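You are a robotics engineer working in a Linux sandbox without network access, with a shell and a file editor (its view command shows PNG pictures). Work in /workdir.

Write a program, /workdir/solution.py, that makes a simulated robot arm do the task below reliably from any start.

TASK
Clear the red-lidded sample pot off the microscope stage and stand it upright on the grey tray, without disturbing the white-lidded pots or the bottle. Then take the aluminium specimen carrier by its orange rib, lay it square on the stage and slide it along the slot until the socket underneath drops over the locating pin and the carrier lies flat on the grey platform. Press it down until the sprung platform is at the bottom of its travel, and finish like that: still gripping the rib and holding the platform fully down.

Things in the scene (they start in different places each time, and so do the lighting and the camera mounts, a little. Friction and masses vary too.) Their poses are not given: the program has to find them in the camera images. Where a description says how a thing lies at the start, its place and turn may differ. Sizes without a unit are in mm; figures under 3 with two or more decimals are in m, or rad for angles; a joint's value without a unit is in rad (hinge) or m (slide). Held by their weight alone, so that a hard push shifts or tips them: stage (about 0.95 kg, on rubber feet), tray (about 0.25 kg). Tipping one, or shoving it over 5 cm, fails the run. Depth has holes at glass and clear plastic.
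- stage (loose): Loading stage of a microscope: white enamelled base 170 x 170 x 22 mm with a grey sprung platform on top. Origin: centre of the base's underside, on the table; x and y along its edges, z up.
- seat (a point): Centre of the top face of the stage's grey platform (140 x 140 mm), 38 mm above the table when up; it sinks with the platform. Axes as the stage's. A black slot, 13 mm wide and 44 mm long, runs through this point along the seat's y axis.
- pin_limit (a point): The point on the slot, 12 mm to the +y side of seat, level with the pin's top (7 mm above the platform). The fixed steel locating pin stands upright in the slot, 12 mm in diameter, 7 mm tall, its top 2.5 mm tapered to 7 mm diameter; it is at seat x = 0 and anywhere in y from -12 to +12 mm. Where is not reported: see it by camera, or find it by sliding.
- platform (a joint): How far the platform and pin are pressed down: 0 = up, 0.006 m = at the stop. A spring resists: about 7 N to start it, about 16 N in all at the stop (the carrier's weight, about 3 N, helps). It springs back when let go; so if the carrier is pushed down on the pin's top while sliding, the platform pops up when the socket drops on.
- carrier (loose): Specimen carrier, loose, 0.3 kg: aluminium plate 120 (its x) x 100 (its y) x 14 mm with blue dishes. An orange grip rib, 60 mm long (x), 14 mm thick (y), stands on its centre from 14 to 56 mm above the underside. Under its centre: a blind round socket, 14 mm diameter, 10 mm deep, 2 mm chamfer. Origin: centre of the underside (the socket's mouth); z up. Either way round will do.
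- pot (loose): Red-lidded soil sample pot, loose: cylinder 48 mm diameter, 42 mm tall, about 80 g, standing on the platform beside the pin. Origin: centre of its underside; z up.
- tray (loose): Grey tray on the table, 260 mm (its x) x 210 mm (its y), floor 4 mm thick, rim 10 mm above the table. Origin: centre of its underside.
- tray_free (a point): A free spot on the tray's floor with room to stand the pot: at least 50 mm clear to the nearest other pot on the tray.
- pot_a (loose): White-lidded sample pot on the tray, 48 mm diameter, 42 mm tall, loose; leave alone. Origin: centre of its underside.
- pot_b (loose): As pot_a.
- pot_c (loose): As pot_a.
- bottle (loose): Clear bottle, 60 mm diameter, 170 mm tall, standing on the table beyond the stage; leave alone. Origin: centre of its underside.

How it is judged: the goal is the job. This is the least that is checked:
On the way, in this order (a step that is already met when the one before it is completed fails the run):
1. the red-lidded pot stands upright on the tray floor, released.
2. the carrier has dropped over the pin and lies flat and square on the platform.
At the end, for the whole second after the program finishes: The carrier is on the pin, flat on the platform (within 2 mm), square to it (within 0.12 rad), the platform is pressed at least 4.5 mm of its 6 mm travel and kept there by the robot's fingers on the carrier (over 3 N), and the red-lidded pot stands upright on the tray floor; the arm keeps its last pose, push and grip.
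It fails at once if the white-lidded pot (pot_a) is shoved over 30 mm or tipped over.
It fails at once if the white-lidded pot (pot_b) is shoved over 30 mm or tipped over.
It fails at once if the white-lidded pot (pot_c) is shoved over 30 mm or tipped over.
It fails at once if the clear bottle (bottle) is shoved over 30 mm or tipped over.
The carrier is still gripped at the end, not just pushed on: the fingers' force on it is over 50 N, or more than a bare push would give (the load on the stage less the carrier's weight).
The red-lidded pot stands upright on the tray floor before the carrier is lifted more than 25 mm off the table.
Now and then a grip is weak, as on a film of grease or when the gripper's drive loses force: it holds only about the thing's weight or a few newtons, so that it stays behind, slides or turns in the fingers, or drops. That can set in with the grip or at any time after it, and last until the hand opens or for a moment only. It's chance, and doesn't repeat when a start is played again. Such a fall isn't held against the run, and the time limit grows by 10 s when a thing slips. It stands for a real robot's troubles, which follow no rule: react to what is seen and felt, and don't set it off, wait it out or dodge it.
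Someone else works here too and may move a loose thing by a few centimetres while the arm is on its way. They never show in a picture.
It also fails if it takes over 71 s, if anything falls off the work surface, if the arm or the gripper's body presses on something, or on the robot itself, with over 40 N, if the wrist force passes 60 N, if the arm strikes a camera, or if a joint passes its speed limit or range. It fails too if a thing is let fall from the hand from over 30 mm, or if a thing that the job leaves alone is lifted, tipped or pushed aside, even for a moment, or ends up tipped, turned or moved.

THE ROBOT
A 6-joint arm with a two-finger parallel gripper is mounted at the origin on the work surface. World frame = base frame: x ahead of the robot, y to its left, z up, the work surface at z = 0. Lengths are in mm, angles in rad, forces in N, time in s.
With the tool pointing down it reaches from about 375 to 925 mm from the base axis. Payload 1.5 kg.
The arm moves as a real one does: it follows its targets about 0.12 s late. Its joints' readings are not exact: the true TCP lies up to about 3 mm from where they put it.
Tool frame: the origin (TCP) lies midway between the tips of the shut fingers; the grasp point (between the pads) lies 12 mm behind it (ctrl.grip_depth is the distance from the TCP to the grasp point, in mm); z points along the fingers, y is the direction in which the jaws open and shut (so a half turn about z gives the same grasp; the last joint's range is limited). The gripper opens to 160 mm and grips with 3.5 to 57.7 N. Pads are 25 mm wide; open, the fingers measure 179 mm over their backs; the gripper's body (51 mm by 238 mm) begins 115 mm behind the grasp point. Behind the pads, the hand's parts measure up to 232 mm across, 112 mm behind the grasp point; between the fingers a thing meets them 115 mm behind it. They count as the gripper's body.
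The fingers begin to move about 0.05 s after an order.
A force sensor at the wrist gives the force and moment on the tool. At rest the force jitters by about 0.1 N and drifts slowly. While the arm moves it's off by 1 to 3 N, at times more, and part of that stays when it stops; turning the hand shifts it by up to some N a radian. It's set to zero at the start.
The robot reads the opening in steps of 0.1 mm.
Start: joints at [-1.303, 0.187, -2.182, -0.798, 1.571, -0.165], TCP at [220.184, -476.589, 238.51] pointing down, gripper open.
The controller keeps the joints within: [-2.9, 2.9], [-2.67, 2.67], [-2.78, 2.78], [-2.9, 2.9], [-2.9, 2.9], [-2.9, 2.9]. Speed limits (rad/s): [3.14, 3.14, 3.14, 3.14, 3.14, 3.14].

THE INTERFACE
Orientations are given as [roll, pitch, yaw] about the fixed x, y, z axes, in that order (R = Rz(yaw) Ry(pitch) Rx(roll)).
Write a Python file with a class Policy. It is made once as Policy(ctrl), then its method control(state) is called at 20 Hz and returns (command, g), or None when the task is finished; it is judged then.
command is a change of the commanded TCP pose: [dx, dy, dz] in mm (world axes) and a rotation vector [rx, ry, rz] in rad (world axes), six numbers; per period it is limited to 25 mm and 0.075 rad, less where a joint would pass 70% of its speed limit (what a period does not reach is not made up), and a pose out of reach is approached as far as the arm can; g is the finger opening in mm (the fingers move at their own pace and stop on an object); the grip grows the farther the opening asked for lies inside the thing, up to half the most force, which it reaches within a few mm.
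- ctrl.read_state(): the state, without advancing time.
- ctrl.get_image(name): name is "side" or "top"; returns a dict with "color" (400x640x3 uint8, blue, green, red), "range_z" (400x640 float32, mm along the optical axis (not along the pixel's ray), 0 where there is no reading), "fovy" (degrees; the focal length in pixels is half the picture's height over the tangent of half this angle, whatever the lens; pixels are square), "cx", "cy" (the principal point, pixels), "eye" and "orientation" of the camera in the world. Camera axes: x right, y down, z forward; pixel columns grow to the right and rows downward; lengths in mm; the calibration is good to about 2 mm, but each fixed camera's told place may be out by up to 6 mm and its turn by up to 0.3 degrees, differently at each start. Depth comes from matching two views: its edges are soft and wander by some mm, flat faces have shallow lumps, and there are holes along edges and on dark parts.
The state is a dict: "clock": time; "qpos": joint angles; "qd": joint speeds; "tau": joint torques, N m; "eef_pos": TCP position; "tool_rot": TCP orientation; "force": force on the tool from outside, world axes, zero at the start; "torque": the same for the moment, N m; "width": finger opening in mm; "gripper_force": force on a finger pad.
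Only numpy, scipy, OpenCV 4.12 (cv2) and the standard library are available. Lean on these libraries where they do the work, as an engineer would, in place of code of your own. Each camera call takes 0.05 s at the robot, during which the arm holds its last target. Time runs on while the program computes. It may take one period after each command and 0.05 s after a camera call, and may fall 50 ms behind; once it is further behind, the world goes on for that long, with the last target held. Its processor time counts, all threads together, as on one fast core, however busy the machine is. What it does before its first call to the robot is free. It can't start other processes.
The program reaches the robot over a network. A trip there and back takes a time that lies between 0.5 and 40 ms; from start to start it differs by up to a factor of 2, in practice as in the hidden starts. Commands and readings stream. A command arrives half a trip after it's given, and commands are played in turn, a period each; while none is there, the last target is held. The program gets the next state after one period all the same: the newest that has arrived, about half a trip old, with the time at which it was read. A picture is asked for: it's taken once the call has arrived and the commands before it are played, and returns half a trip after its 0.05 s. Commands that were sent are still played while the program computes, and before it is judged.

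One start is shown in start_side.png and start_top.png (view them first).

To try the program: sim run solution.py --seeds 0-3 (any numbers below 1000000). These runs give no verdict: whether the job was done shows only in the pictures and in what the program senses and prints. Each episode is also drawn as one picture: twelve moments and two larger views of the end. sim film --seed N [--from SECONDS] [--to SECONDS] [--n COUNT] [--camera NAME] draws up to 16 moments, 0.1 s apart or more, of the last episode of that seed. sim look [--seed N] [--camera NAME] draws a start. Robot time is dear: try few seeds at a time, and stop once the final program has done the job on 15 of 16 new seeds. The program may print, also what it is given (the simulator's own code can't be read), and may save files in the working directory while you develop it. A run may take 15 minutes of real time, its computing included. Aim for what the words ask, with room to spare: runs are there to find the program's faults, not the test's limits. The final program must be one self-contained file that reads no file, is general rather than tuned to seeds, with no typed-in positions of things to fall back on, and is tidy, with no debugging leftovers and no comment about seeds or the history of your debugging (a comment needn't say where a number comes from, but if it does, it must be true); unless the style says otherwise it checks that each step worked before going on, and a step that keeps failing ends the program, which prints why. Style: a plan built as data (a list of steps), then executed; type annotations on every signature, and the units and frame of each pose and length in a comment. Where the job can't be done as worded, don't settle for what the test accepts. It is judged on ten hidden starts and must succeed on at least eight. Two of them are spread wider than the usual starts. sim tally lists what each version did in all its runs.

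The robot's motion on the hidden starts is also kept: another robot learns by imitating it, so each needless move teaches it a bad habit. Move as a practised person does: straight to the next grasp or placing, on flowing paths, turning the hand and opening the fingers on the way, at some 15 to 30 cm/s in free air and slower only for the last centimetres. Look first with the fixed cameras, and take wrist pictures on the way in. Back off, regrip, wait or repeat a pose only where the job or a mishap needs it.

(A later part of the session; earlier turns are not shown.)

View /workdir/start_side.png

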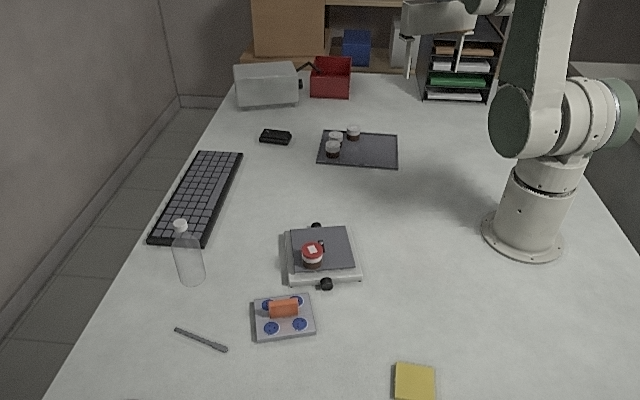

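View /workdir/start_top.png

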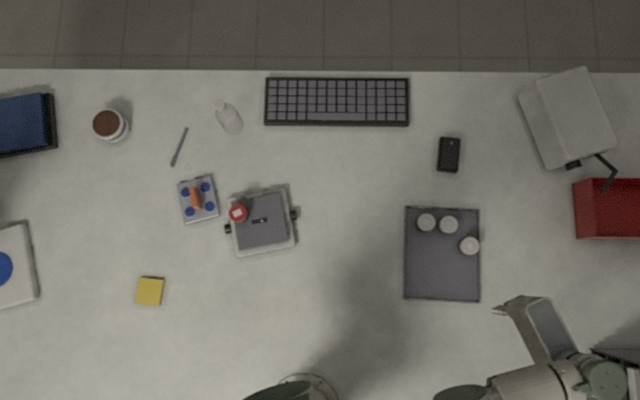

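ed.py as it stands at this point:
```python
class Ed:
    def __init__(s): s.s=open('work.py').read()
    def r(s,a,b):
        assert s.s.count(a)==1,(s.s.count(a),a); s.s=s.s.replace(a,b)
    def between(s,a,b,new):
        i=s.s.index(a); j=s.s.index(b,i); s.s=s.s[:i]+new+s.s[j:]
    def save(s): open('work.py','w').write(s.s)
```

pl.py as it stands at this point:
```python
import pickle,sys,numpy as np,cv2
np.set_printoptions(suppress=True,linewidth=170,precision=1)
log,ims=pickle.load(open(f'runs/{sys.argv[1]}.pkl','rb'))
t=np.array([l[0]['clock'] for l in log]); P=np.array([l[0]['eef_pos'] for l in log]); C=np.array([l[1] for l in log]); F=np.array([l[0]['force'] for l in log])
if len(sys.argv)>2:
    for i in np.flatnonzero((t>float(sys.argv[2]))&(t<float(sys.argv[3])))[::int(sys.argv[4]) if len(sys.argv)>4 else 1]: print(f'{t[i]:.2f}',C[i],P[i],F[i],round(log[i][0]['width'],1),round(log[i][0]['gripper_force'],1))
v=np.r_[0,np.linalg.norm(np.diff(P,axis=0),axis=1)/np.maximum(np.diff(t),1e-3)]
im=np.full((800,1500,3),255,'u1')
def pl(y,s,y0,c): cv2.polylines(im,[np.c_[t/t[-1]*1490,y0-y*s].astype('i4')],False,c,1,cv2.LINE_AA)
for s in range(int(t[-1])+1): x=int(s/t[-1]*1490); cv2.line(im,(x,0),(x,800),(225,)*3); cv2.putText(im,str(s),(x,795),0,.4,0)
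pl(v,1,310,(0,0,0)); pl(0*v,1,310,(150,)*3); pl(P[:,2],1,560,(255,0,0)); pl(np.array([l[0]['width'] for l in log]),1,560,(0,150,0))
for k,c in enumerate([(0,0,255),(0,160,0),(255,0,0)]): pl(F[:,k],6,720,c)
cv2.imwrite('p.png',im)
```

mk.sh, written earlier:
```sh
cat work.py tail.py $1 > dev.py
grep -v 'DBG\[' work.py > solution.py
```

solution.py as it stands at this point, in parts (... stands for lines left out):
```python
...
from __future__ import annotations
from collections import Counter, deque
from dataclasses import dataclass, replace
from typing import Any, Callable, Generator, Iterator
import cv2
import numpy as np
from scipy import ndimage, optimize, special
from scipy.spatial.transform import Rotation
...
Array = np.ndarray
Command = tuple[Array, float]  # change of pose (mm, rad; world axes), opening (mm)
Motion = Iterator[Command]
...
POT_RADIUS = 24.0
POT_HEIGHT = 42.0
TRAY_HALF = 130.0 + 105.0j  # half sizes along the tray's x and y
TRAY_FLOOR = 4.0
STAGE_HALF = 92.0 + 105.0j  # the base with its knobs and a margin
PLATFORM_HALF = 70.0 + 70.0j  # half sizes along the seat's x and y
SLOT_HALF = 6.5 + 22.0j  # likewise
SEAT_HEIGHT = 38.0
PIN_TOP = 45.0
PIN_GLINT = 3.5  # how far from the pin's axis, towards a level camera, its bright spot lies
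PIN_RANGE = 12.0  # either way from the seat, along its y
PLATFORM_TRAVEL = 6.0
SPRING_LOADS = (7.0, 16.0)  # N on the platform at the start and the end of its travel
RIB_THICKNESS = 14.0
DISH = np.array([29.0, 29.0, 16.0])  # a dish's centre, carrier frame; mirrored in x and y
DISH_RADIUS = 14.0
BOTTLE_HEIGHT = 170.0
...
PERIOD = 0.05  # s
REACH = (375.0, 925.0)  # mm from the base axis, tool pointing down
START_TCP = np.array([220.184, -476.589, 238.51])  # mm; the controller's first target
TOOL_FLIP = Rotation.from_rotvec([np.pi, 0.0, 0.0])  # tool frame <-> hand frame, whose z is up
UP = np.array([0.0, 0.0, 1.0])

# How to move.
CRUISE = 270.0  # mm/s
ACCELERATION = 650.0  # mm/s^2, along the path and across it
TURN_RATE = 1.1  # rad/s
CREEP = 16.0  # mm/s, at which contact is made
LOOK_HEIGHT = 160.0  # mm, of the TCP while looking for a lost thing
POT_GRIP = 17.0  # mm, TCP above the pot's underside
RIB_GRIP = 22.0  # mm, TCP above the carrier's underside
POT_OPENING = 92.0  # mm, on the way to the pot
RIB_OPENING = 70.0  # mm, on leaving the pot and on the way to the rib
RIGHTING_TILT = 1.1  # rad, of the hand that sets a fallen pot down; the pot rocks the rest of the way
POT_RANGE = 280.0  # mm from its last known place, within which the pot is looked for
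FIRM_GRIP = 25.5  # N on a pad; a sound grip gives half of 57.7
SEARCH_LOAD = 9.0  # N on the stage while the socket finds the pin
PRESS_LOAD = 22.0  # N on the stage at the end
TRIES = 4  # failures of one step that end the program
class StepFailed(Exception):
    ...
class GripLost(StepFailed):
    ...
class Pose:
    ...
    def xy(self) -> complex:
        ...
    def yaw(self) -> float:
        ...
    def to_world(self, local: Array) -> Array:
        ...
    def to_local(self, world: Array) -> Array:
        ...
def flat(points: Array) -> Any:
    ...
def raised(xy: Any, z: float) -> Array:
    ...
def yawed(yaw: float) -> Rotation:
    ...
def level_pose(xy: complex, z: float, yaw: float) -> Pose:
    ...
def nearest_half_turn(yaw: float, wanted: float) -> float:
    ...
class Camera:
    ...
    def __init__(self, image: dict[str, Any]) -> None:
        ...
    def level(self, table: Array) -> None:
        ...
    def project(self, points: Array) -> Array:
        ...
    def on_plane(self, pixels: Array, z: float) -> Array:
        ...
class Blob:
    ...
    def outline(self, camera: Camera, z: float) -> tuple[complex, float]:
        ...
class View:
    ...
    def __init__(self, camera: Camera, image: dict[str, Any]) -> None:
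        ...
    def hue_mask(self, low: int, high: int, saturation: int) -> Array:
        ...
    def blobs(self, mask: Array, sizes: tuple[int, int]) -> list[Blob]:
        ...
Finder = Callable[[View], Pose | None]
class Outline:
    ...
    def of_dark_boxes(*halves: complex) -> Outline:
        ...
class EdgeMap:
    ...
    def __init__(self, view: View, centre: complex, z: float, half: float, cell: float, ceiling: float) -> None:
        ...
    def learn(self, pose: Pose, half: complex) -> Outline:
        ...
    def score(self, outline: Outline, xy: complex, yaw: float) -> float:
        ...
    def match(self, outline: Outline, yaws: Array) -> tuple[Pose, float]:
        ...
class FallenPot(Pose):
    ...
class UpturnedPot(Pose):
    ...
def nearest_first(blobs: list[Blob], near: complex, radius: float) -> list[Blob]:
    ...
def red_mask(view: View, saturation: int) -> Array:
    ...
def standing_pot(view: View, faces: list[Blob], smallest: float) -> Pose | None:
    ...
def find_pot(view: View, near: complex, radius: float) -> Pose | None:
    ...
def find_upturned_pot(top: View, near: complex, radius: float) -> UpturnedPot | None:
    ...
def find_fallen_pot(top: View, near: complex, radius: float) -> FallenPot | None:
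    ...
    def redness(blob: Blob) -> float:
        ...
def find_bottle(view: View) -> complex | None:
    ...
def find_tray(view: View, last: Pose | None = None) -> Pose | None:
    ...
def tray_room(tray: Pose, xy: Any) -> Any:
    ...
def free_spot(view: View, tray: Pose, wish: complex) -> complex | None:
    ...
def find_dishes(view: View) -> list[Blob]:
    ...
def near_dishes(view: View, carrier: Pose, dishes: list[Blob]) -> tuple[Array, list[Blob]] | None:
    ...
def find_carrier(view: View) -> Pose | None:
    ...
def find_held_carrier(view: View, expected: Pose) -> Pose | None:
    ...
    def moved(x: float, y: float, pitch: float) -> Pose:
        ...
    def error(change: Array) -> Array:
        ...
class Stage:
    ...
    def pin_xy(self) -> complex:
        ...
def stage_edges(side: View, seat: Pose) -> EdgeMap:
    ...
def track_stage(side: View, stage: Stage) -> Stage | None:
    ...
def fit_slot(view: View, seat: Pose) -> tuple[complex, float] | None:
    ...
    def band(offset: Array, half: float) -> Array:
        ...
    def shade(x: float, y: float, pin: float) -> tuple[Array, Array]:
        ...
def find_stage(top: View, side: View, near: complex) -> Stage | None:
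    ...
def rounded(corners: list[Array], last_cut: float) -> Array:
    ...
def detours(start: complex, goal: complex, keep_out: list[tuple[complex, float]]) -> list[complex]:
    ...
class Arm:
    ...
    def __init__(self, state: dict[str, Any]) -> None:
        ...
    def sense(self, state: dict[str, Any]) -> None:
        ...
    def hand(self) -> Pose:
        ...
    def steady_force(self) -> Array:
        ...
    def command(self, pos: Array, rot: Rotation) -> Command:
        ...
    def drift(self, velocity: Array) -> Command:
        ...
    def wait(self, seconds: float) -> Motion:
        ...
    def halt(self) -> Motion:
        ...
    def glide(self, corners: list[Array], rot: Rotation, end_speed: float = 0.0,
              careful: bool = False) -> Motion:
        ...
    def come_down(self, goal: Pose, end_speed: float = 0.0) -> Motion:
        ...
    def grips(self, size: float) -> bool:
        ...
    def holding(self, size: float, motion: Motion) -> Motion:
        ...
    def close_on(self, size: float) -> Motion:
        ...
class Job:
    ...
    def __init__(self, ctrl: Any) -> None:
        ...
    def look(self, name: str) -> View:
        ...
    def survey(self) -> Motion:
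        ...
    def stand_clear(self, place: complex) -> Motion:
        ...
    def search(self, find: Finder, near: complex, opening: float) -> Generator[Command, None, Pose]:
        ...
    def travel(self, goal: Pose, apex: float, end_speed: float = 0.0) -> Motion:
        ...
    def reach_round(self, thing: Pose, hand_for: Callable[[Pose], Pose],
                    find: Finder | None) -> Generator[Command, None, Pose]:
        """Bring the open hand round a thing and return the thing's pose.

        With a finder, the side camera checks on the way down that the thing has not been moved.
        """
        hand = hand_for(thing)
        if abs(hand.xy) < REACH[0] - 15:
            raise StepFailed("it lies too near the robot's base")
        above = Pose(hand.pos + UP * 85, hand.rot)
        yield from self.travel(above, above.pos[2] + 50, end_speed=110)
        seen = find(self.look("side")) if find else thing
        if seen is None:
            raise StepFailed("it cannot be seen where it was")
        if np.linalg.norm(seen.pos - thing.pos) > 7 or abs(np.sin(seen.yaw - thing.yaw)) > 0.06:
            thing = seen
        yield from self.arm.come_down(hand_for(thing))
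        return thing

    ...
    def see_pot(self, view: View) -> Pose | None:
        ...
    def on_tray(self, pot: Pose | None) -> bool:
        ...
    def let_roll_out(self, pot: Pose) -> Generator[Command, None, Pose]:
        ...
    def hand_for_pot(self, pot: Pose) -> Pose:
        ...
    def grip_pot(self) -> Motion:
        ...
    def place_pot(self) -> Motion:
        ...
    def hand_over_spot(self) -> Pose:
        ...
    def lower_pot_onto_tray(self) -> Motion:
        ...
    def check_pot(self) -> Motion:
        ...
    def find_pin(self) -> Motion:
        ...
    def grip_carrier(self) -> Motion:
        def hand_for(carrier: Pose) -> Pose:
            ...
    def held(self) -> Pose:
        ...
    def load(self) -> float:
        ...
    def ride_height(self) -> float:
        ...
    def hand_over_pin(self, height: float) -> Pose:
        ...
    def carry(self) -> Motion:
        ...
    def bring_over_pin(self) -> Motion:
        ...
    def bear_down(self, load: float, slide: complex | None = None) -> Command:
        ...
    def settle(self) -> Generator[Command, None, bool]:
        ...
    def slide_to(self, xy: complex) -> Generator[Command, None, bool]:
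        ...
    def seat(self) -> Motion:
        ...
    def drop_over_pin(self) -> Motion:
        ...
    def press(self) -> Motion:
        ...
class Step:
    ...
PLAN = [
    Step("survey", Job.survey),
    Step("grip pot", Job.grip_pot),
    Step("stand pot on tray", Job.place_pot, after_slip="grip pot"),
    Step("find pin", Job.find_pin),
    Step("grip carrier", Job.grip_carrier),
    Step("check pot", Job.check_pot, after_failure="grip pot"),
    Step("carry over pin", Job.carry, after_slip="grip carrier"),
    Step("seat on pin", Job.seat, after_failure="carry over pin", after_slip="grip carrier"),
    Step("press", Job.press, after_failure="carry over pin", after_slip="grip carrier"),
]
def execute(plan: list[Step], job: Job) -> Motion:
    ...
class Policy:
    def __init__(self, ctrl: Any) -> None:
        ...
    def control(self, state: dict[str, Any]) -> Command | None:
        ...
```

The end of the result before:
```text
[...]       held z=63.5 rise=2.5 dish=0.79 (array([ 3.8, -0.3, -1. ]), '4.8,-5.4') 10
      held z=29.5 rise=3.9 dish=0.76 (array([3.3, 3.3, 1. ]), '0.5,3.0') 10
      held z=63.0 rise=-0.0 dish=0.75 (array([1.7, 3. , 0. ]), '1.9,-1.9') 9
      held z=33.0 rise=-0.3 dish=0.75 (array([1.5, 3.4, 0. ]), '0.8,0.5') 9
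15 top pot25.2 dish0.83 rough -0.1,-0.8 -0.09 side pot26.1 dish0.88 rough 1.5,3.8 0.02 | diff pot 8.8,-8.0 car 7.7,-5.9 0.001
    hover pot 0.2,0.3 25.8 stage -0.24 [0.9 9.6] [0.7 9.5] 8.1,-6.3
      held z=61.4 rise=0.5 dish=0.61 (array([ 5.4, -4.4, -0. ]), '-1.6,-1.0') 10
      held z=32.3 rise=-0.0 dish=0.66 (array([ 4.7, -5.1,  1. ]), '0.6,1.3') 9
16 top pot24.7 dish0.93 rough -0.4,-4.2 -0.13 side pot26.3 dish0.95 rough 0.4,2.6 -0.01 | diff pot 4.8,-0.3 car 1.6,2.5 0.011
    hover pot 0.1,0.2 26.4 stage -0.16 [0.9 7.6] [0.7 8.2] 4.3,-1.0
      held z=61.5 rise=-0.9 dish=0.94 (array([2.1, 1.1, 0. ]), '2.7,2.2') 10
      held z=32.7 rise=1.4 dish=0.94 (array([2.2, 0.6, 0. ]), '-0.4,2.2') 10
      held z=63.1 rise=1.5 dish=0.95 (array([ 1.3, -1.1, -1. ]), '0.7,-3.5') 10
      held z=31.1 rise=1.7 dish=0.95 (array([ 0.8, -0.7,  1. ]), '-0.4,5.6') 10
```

```bash
cd /workdir; python3 - <<'E'
from ed import Ed
e=Ed()
e.r("hand.pos + UP * 85","hand.pos + UP * 105")
e.r("above.pos[2] + 50, end_speed=110","above.pos[2] + 45, end_speed=120")
e.r("""        crest = flat(rib.points[rib.points[:, 2] > np.percentile(rib.points[:, 2], 60)])
""","""        points = np.concatenate([part.points for part in nearest_first(ribs, flat(rib.centre), 55)])
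        crest = flat(points[points[:, 2] > np.percentile(points[:, 2], 60)])
""")
e.r("LOOK_HEIGHT = 160.0","LOOK_HEIGHT = 165.0")
e.save()
E
cat > hook_mv.py <<'E'
_H={}
def HOOK(s,st,r):
    j=s.job
    sh=lambda p,d,a=0: level_pose(p.xy+d,p.pos[2],p.yaw+a)
    if j.stage is not None and 's' not in _H:
        _H['s']=1; j.stage=replace(j.stage,seat=sh(j.stage.seat,DS,AS),pin=j.stage.pin+DP)
    return r
_sv=Job.survey
def _survey(j):
    yield from _sv(j)
    sh=lambda p,d,a=0: level_pose(p.xy+d,p.pos[2],p.yaw+a)
    j.pot=sh(j.pot,DM); j.carrier=sh(j.carrier,DM,AS); j.tray=sh(j.tray,DM)
PLAN[0]=Step('survey',_survey)
E
(cat hook_mv.py; echo "DM,DS,AS,DP=8+30j,25+25j,0.15,9")>h.py; sh mk.sh h.py; sim run dev.py --seeds 13-14 
(cat hook_mv.py; echo "DM,DS,AS,DP=-25-20j,-20-30j,-0.15,0")>h.py; sh mk.sh h.py; sim run dev.py --seeds 12
```

```text
seed 13: ran (21.58 s, 0.16 s of it while the program computed)
  peaks (forces smoothed over 0.04 s; joint_speed as a share of its limit): {'wrist_N': 29.69, 'joint_speed': 0.38}; upsets: ['carrier was moved 32 mm at 3.2 s']
  printed:
      0.00 survey: pot=(78.84 25.82) dish=0.88 tray=0.86 room=51.07 
      5.02 grip pot: pot=(77.90 26.14) pick=[ -8.06 -29.23   0.  ] 
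      8.32 stand pot on tray: touch=-0.27 
      8.32 find pin: stage=(0.67 P[531.18  59.76  38.  ]1.457 0.93 10.92) slot=(0.83 10.20 0.22-0.43j) 
      13.93 grip carrier: dish=0.94 pick=[-25.27 -55.62  -0.  ] 
      13.93 check pot: tray=0.87 pot=(46.15 25.64) potroom=23.61 
      16.38 carry over pin: track=(0.44 -24.09-24.01j -0.15) rise=-1.18 dish=0.90 change=[-0.86 -0.9  -0.  ] grip=[ -0.9   -0.87 -22.32] 
      19.28 seat on pin: slide=7.31 ride=0.8
      20.28 press: rise=-0.98 dish=0.90 change=[-0.14  0.12 -0.  ] end=((32.50 0.11-10.05j) 29.72 32.49) 
    Done: the carrier is on the pin, held down with 30 N.
      saved 17
seed 14: ran (22.0 s, 0.17 s of it while the program computed)
  peaks (forces smoothed over 0.04 s; joint_speed as a share of its limit): {'wrist_N': 25.71, 'joint_speed': 0.2}
  printed:
      0.00 survey: pot=(80.84 25.86) dish=0.88 tray=0.80 room=46.00 
      4.64 grip pot: pot=(80.72 25.86) pick=[ -8. -30.   0.] 
      7.29 stand pot on tray: touch=-0.21 
      7.29 find pin: stage=(0.71 P[562.39 -91.79  38.  ]0.173 0.89 -1.92) slot=(0.79 -2.37 -0.21+0.47j) 
      12.97 grip carrier: dish=0.91 pick=[ -7.95 -29.62   0.  ] 
      12.97 check pot: tray=0.80 pot=(46.02 25.09) potroom=15.69 
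      16.59 carry over pin: track=(0.32 -24.04-23.95j -0.15) rise=-1.57 dish=0.75 change=[-1.13  3.17  0.  ] grip=[  0.01   3.37 -22.33] 
      19.19 seat on pin: slide=6.77 ride=0.5
      20.70 press: rise=3.14 dish=0.73 change=[ 0.02 -2.52 -0.  ] end=((30.78 -0.66-9.74j) 27.09 27.63) 
    Done: the carrier is on the pin, held down with 27 N.
      saved 18
seed 13 drawn, picture: /workdir/pics/film_30_13.png
seed 14 drawn, picture: /workdir/pics/film_30_14.png
2 run
seed 12: ran (19.97 s, 0.14 s of it while the program computed)
  peaks (forces smoothed over 0.04 s; joint_speed as a share of its limit): {'wrist_N': 27.54, 'joint_speed': 0.27}
  printed:
      0.00 survey: pot=(79.84 26.33) dish=0.93 tray=0.75 room=51.00 
      4.51 grip pot: pot=(79.59 26.35) pick=[25.02 20.18  0.  ] 
      7.41 stand pot on tray: touch=-0.23 
      7.41 find pin: stage=(0.68 P[479.57   1.03  38.  ]1.409 0.91 7.30) slot=(0.65 6.31 1.25-2.06j) 
      12.74 grip carrier: dish=0.94 pick=[23.2  21.43  0.  ] 
      12.74 check pot: tray=0.80 pot=(47.19 25.06) potroom=23.82 
      16.11 carry over pin: track=(0.53 20.82+30.00j 0.15) rise=-2.80 dish=0.94 change=[ 1.7  -0.04  0.  ] grip=[  1.65   0.48 -22.23] 
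      17.61 seat on pin: slide=7.33 ride=1.1
      18.68 press: rise=-0.91 dish=0.95 change=[ 0.79 -0.2   0.01] end=((32.73 0.56+5.35j) 29.48 32.73) 
    Done: the carrier is on the pin, held down with 29 N.
      saved 19
seed 12 drawn, picture: /workdir/pics/film_31_12.png
1 run
```

```bash
cd /workdir; python3 pl.py 18 18.6 21; python3 pl.py 17 19.2 21
```

```text
18.64 [569.8 -93.4  64.3] [571.  -89.1  65.7] [-0.3  2.6  5.4] 13.9 28.8
18.69 [570.  -94.2  64.3] [571.1 -89.8  65.7] [-0.1  2.2  5.5] 13.9 28.8
18.74 [570.1 -94.9  64.3] [571.3 -90.6  65.7] [-0.1  2.3  5.7] 13.9 28.8
18.79 [570.2 -95.7  64.3] [571.4 -91.4  65.7] [0.2 2.2 5.2] 13.9 28.8
18.84 [570.4 -96.5  64.3] [571.5 -92.2  65.6] [0.2 2.2 5. ] 13.9 28.8
18.89 [570.4 -96.5  63.5] [570.  -94.5  64.7] [-0.1 -2.6 -3.1] 13.9 28.8
18.94 [570.4 -96.5  62.7] [568.5 -94.4  63. ] [-0.1  0.2 -5.3] 13.9 28.8
18.99 [570.4 -96.5  61.9] [568.4 -94.7  62.6] [-0.3  0.8 -3.4] 13.9 28.8
19.04 [570.4 -96.5  61.1] [569.1 -95.7  62.6] [ 0.4 -0.8 -3.4] 13.9 28.8
19.09 [570.4 -96.5  60.3] [569.5 -95.9  62.1] [ 0.3  0.2 -3.5] 13.9 28.8
19.14 [570.4 -96.5  59.5] [569.7 -96.   61.4] [ 0.   0.2 -3.3] 13.9 28.8
19.19 [570.2 -96.4  58.7] [569.9 -95.9  60.8] [-4.1  1.8  2.6] 13.9 28.8
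19.24 [569.8 -96.3  58. ] [570.  -95.9  60.4] [-6.7  2.6  4.6] 13.9 28.8
19.29 [569.4 -96.1  57.3] [570.  -95.9  59.6] [-6.7  2.6  5. ] 13.9 28.8
19.34 [569.  -96.   56.7] [570.  -95.9  59. ] [-7.4  2.8  5.8] 13.9 28.8
19.39 [568.6 -95.8  56.1] [570.  -95.9  58.6] [-7.2  2.7  6.5] 13.9 28.8
19.44 [568.3 -95.7  55.6] [570.  -95.9  58.1] [-6.7  2.4  7.2] 13.9 28.8
19.49 [567.9 -95.6  55. ] [570.  -95.9  57.8] [-6.2  2.2  7.6] 13.9 28.8
19.54 [567.6 -95.5  54.5] [570.  -95.9  57.5] [-5.7  2.   8. ] 13.9 28.8
19.59 [567.4 -95.4  54. ] [570.  -95.9  57.2] [-5.1  2.1  8.4] 13.9 28.8
19.64 [567.1 -95.3  53.5] [570.  -95.9  56.9] [-5.1  1.7  9. ] 13.9 28.8
19.69 [566.9 -95.2  53. ] [570.  -95.9  56.6] [-4.3  1.8  9.2] 13.9 28.8
19.74 [566.7 -95.1  52.6] [570.  -95.9  56.4] [-4.   1.6  9.6] 13.9 28.8
19.79 [566.5 -95.   52.1] [570.  -95.9  56.1] [-4.   1.5 10.2] 13.9 28.8
19.84 [566.3 -95.   51.7] [570.  -95.9  55.8] [-3.8  1.5 10.4] 13.9 28.8
19.89 [566.3 -95.   51.3] [570.  -95.9  55.5] [-3.4  1.4 11.1] 13.9 28.8
19.94 [566.3 -95.   50.6] [569.9 -95.8  55.1] [0.1 0.3 3.5] 13.9 28.8
19.99 [566.2 -95.   50. ] [569.9 -95.8  54.6] [-0.9  0.5  6.2] 13.9 28.9
20.04 [566.2 -95.   49.4] [569.9 -95.8  54.2] [-0.1  0.4  6.3] 13.9 28.9
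20.09 [566.2 -94.9  48.8] [569.9 -95.8  53.7] [-0.4  0.6  7.2] 13.9 28.9
20.14 [566.2 -94.9  48.3] [569.9 -95.8  53.1] [-0.3  0.6  7.9] 13.9 28.8
20.19 [566.2 -94.9  47.8] [569.9 -95.8  52.6] [-0.3  0.4  8.5] 13.9 28.8
20.24 [566.2 -94.9  47.3] [569.9 -95.8  52.1] [-0.5  0.3  9.4] 13.9 28.8
20.29 [566.2 -94.9  46.9] [569.9 -95.8  51.6] [-1.3  0.6  9.8] 13.9 28.8
20.34 [566.1 -94.9  46.5] [569.9 -95.8  51.1] [-1.9  0.5 10.5] 13.9 28.8
20.39 [566.1 -94.9  46.1] [569.9 -95.8  50.7] [-2.4  1.1 11.7] 13.9 28.8
20.44 [566.1 -94.9  45.8] [569.9 -95.8  50.3] [-2.7  1.  12.1] 13.9 28.8
20.49 [566.1 -94.9  45.8] [569.9 -95.8  50. ] [-6.3  2.1 18.2] 13.9 28.8
20.54 [566.1 -94.9  45.8] [569.9 -95.8  50. ] [-8.1  2.5 21.1] 13.9 28.9
20.59 [566.1 -94.9  45.8] [570.  -95.8  50. ] [-9.1  3.  23.1] 13.9 28.9
20.64 [566.1 -94.9  45.8] [570.  -95.8  50. ] [-9.7  3.2 23.9] 13.9 28.9
19.23 [535.3  73.   59.1] [535.   73.9  61.5] [ 0.2  1.4 -2. ] 13.9 28.8
19.28 [535.   73.2  58.4] [535.4  74.   61. ] [-3.8  1.6  4.6] 13.9 28.8
19.33 [534.8  73.3  57.7] [535.5  74.   60.5] [-4.3  1.8  5.7] 13.9 28.8
19.38 [534.5  73.4  57.1] [535.5  74.   59.7] [-4.4  2.4  6.1] 13.9 28.8
19.43 [534.3  73.6  56.5] [535.5  74.   59.2] [-4.9  2.2  7. ] 13.9 28.8
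19.48 [534.   73.7  55.9] [535.5  74.   58.6] [-5.1  2.2  7.9] 13.9 28.8
19.53 [533.7  73.9  55.4] [535.5  74.   58.2] [-4.9  2.3  8.4] 13.9 28.8
19.58 [533.4  74.   54.9] [535.5  74.   57.8] [-4.7  2.2  9.3] 13.9 28.8
19.63 [533.2  74.1  54.4] [535.5  74.   57.4] [-4.4  2.2  9.7] 13.9 28.8
19.68 [532.9  74.3  53.9] [535.5  74.   57. ] [-4.1  2.1 10.2] 13.9 28.8
19.73 [532.7  74.4  53.5] [535.5  74.   56.7] [-4.   2.1 10.8] 13.9 28.8
19.78 [532.5  74.5  53.1] [535.5  74.   56.4] [-3.9  2.  11.3] 13.9 28.8
19.83 [532.5  74.5  52.7] [535.5  74.   56.1] [-3.7  1.8 11.9] 13.9 28.8
19.88 [532.5  74.5  52.3] [535.5  74.   55.8] [-3.3  1.6 12.1] 13.9 28.8
19.93 [532.5  74.5  52. ] [535.5  74.   55.5] [-3.5  1.4 12.6] 13.9 28.8
19.98 [532.5  74.5  51.6] [535.5  74.   55.2] [-3.3  1.6 13. ] 13.9 28.8
20.03 [532.5  74.5  51.3] [535.5  74.   54.9] [-3.5  1.7 13.2] 13.9 28.8
20.08 [532.5  74.5  51.3] [535.5  74.   54.9] [-6.9  1.4 18.9] 13.9 28.8
20.13 [532.5  74.5  51.3] [535.6  74.   54.8] [-9.8  1.2 24.2] 13.9 28.8
20.18 [532.5  74.5  51.3] [535.6  74.   54.8] [-11.5   1.4  26.8] 13.9 28.8
20.23 [532.5  74.5  51.3] [535.6  74.   54.8] [-11.9   1.3  27.1] 13.9 28.8
```

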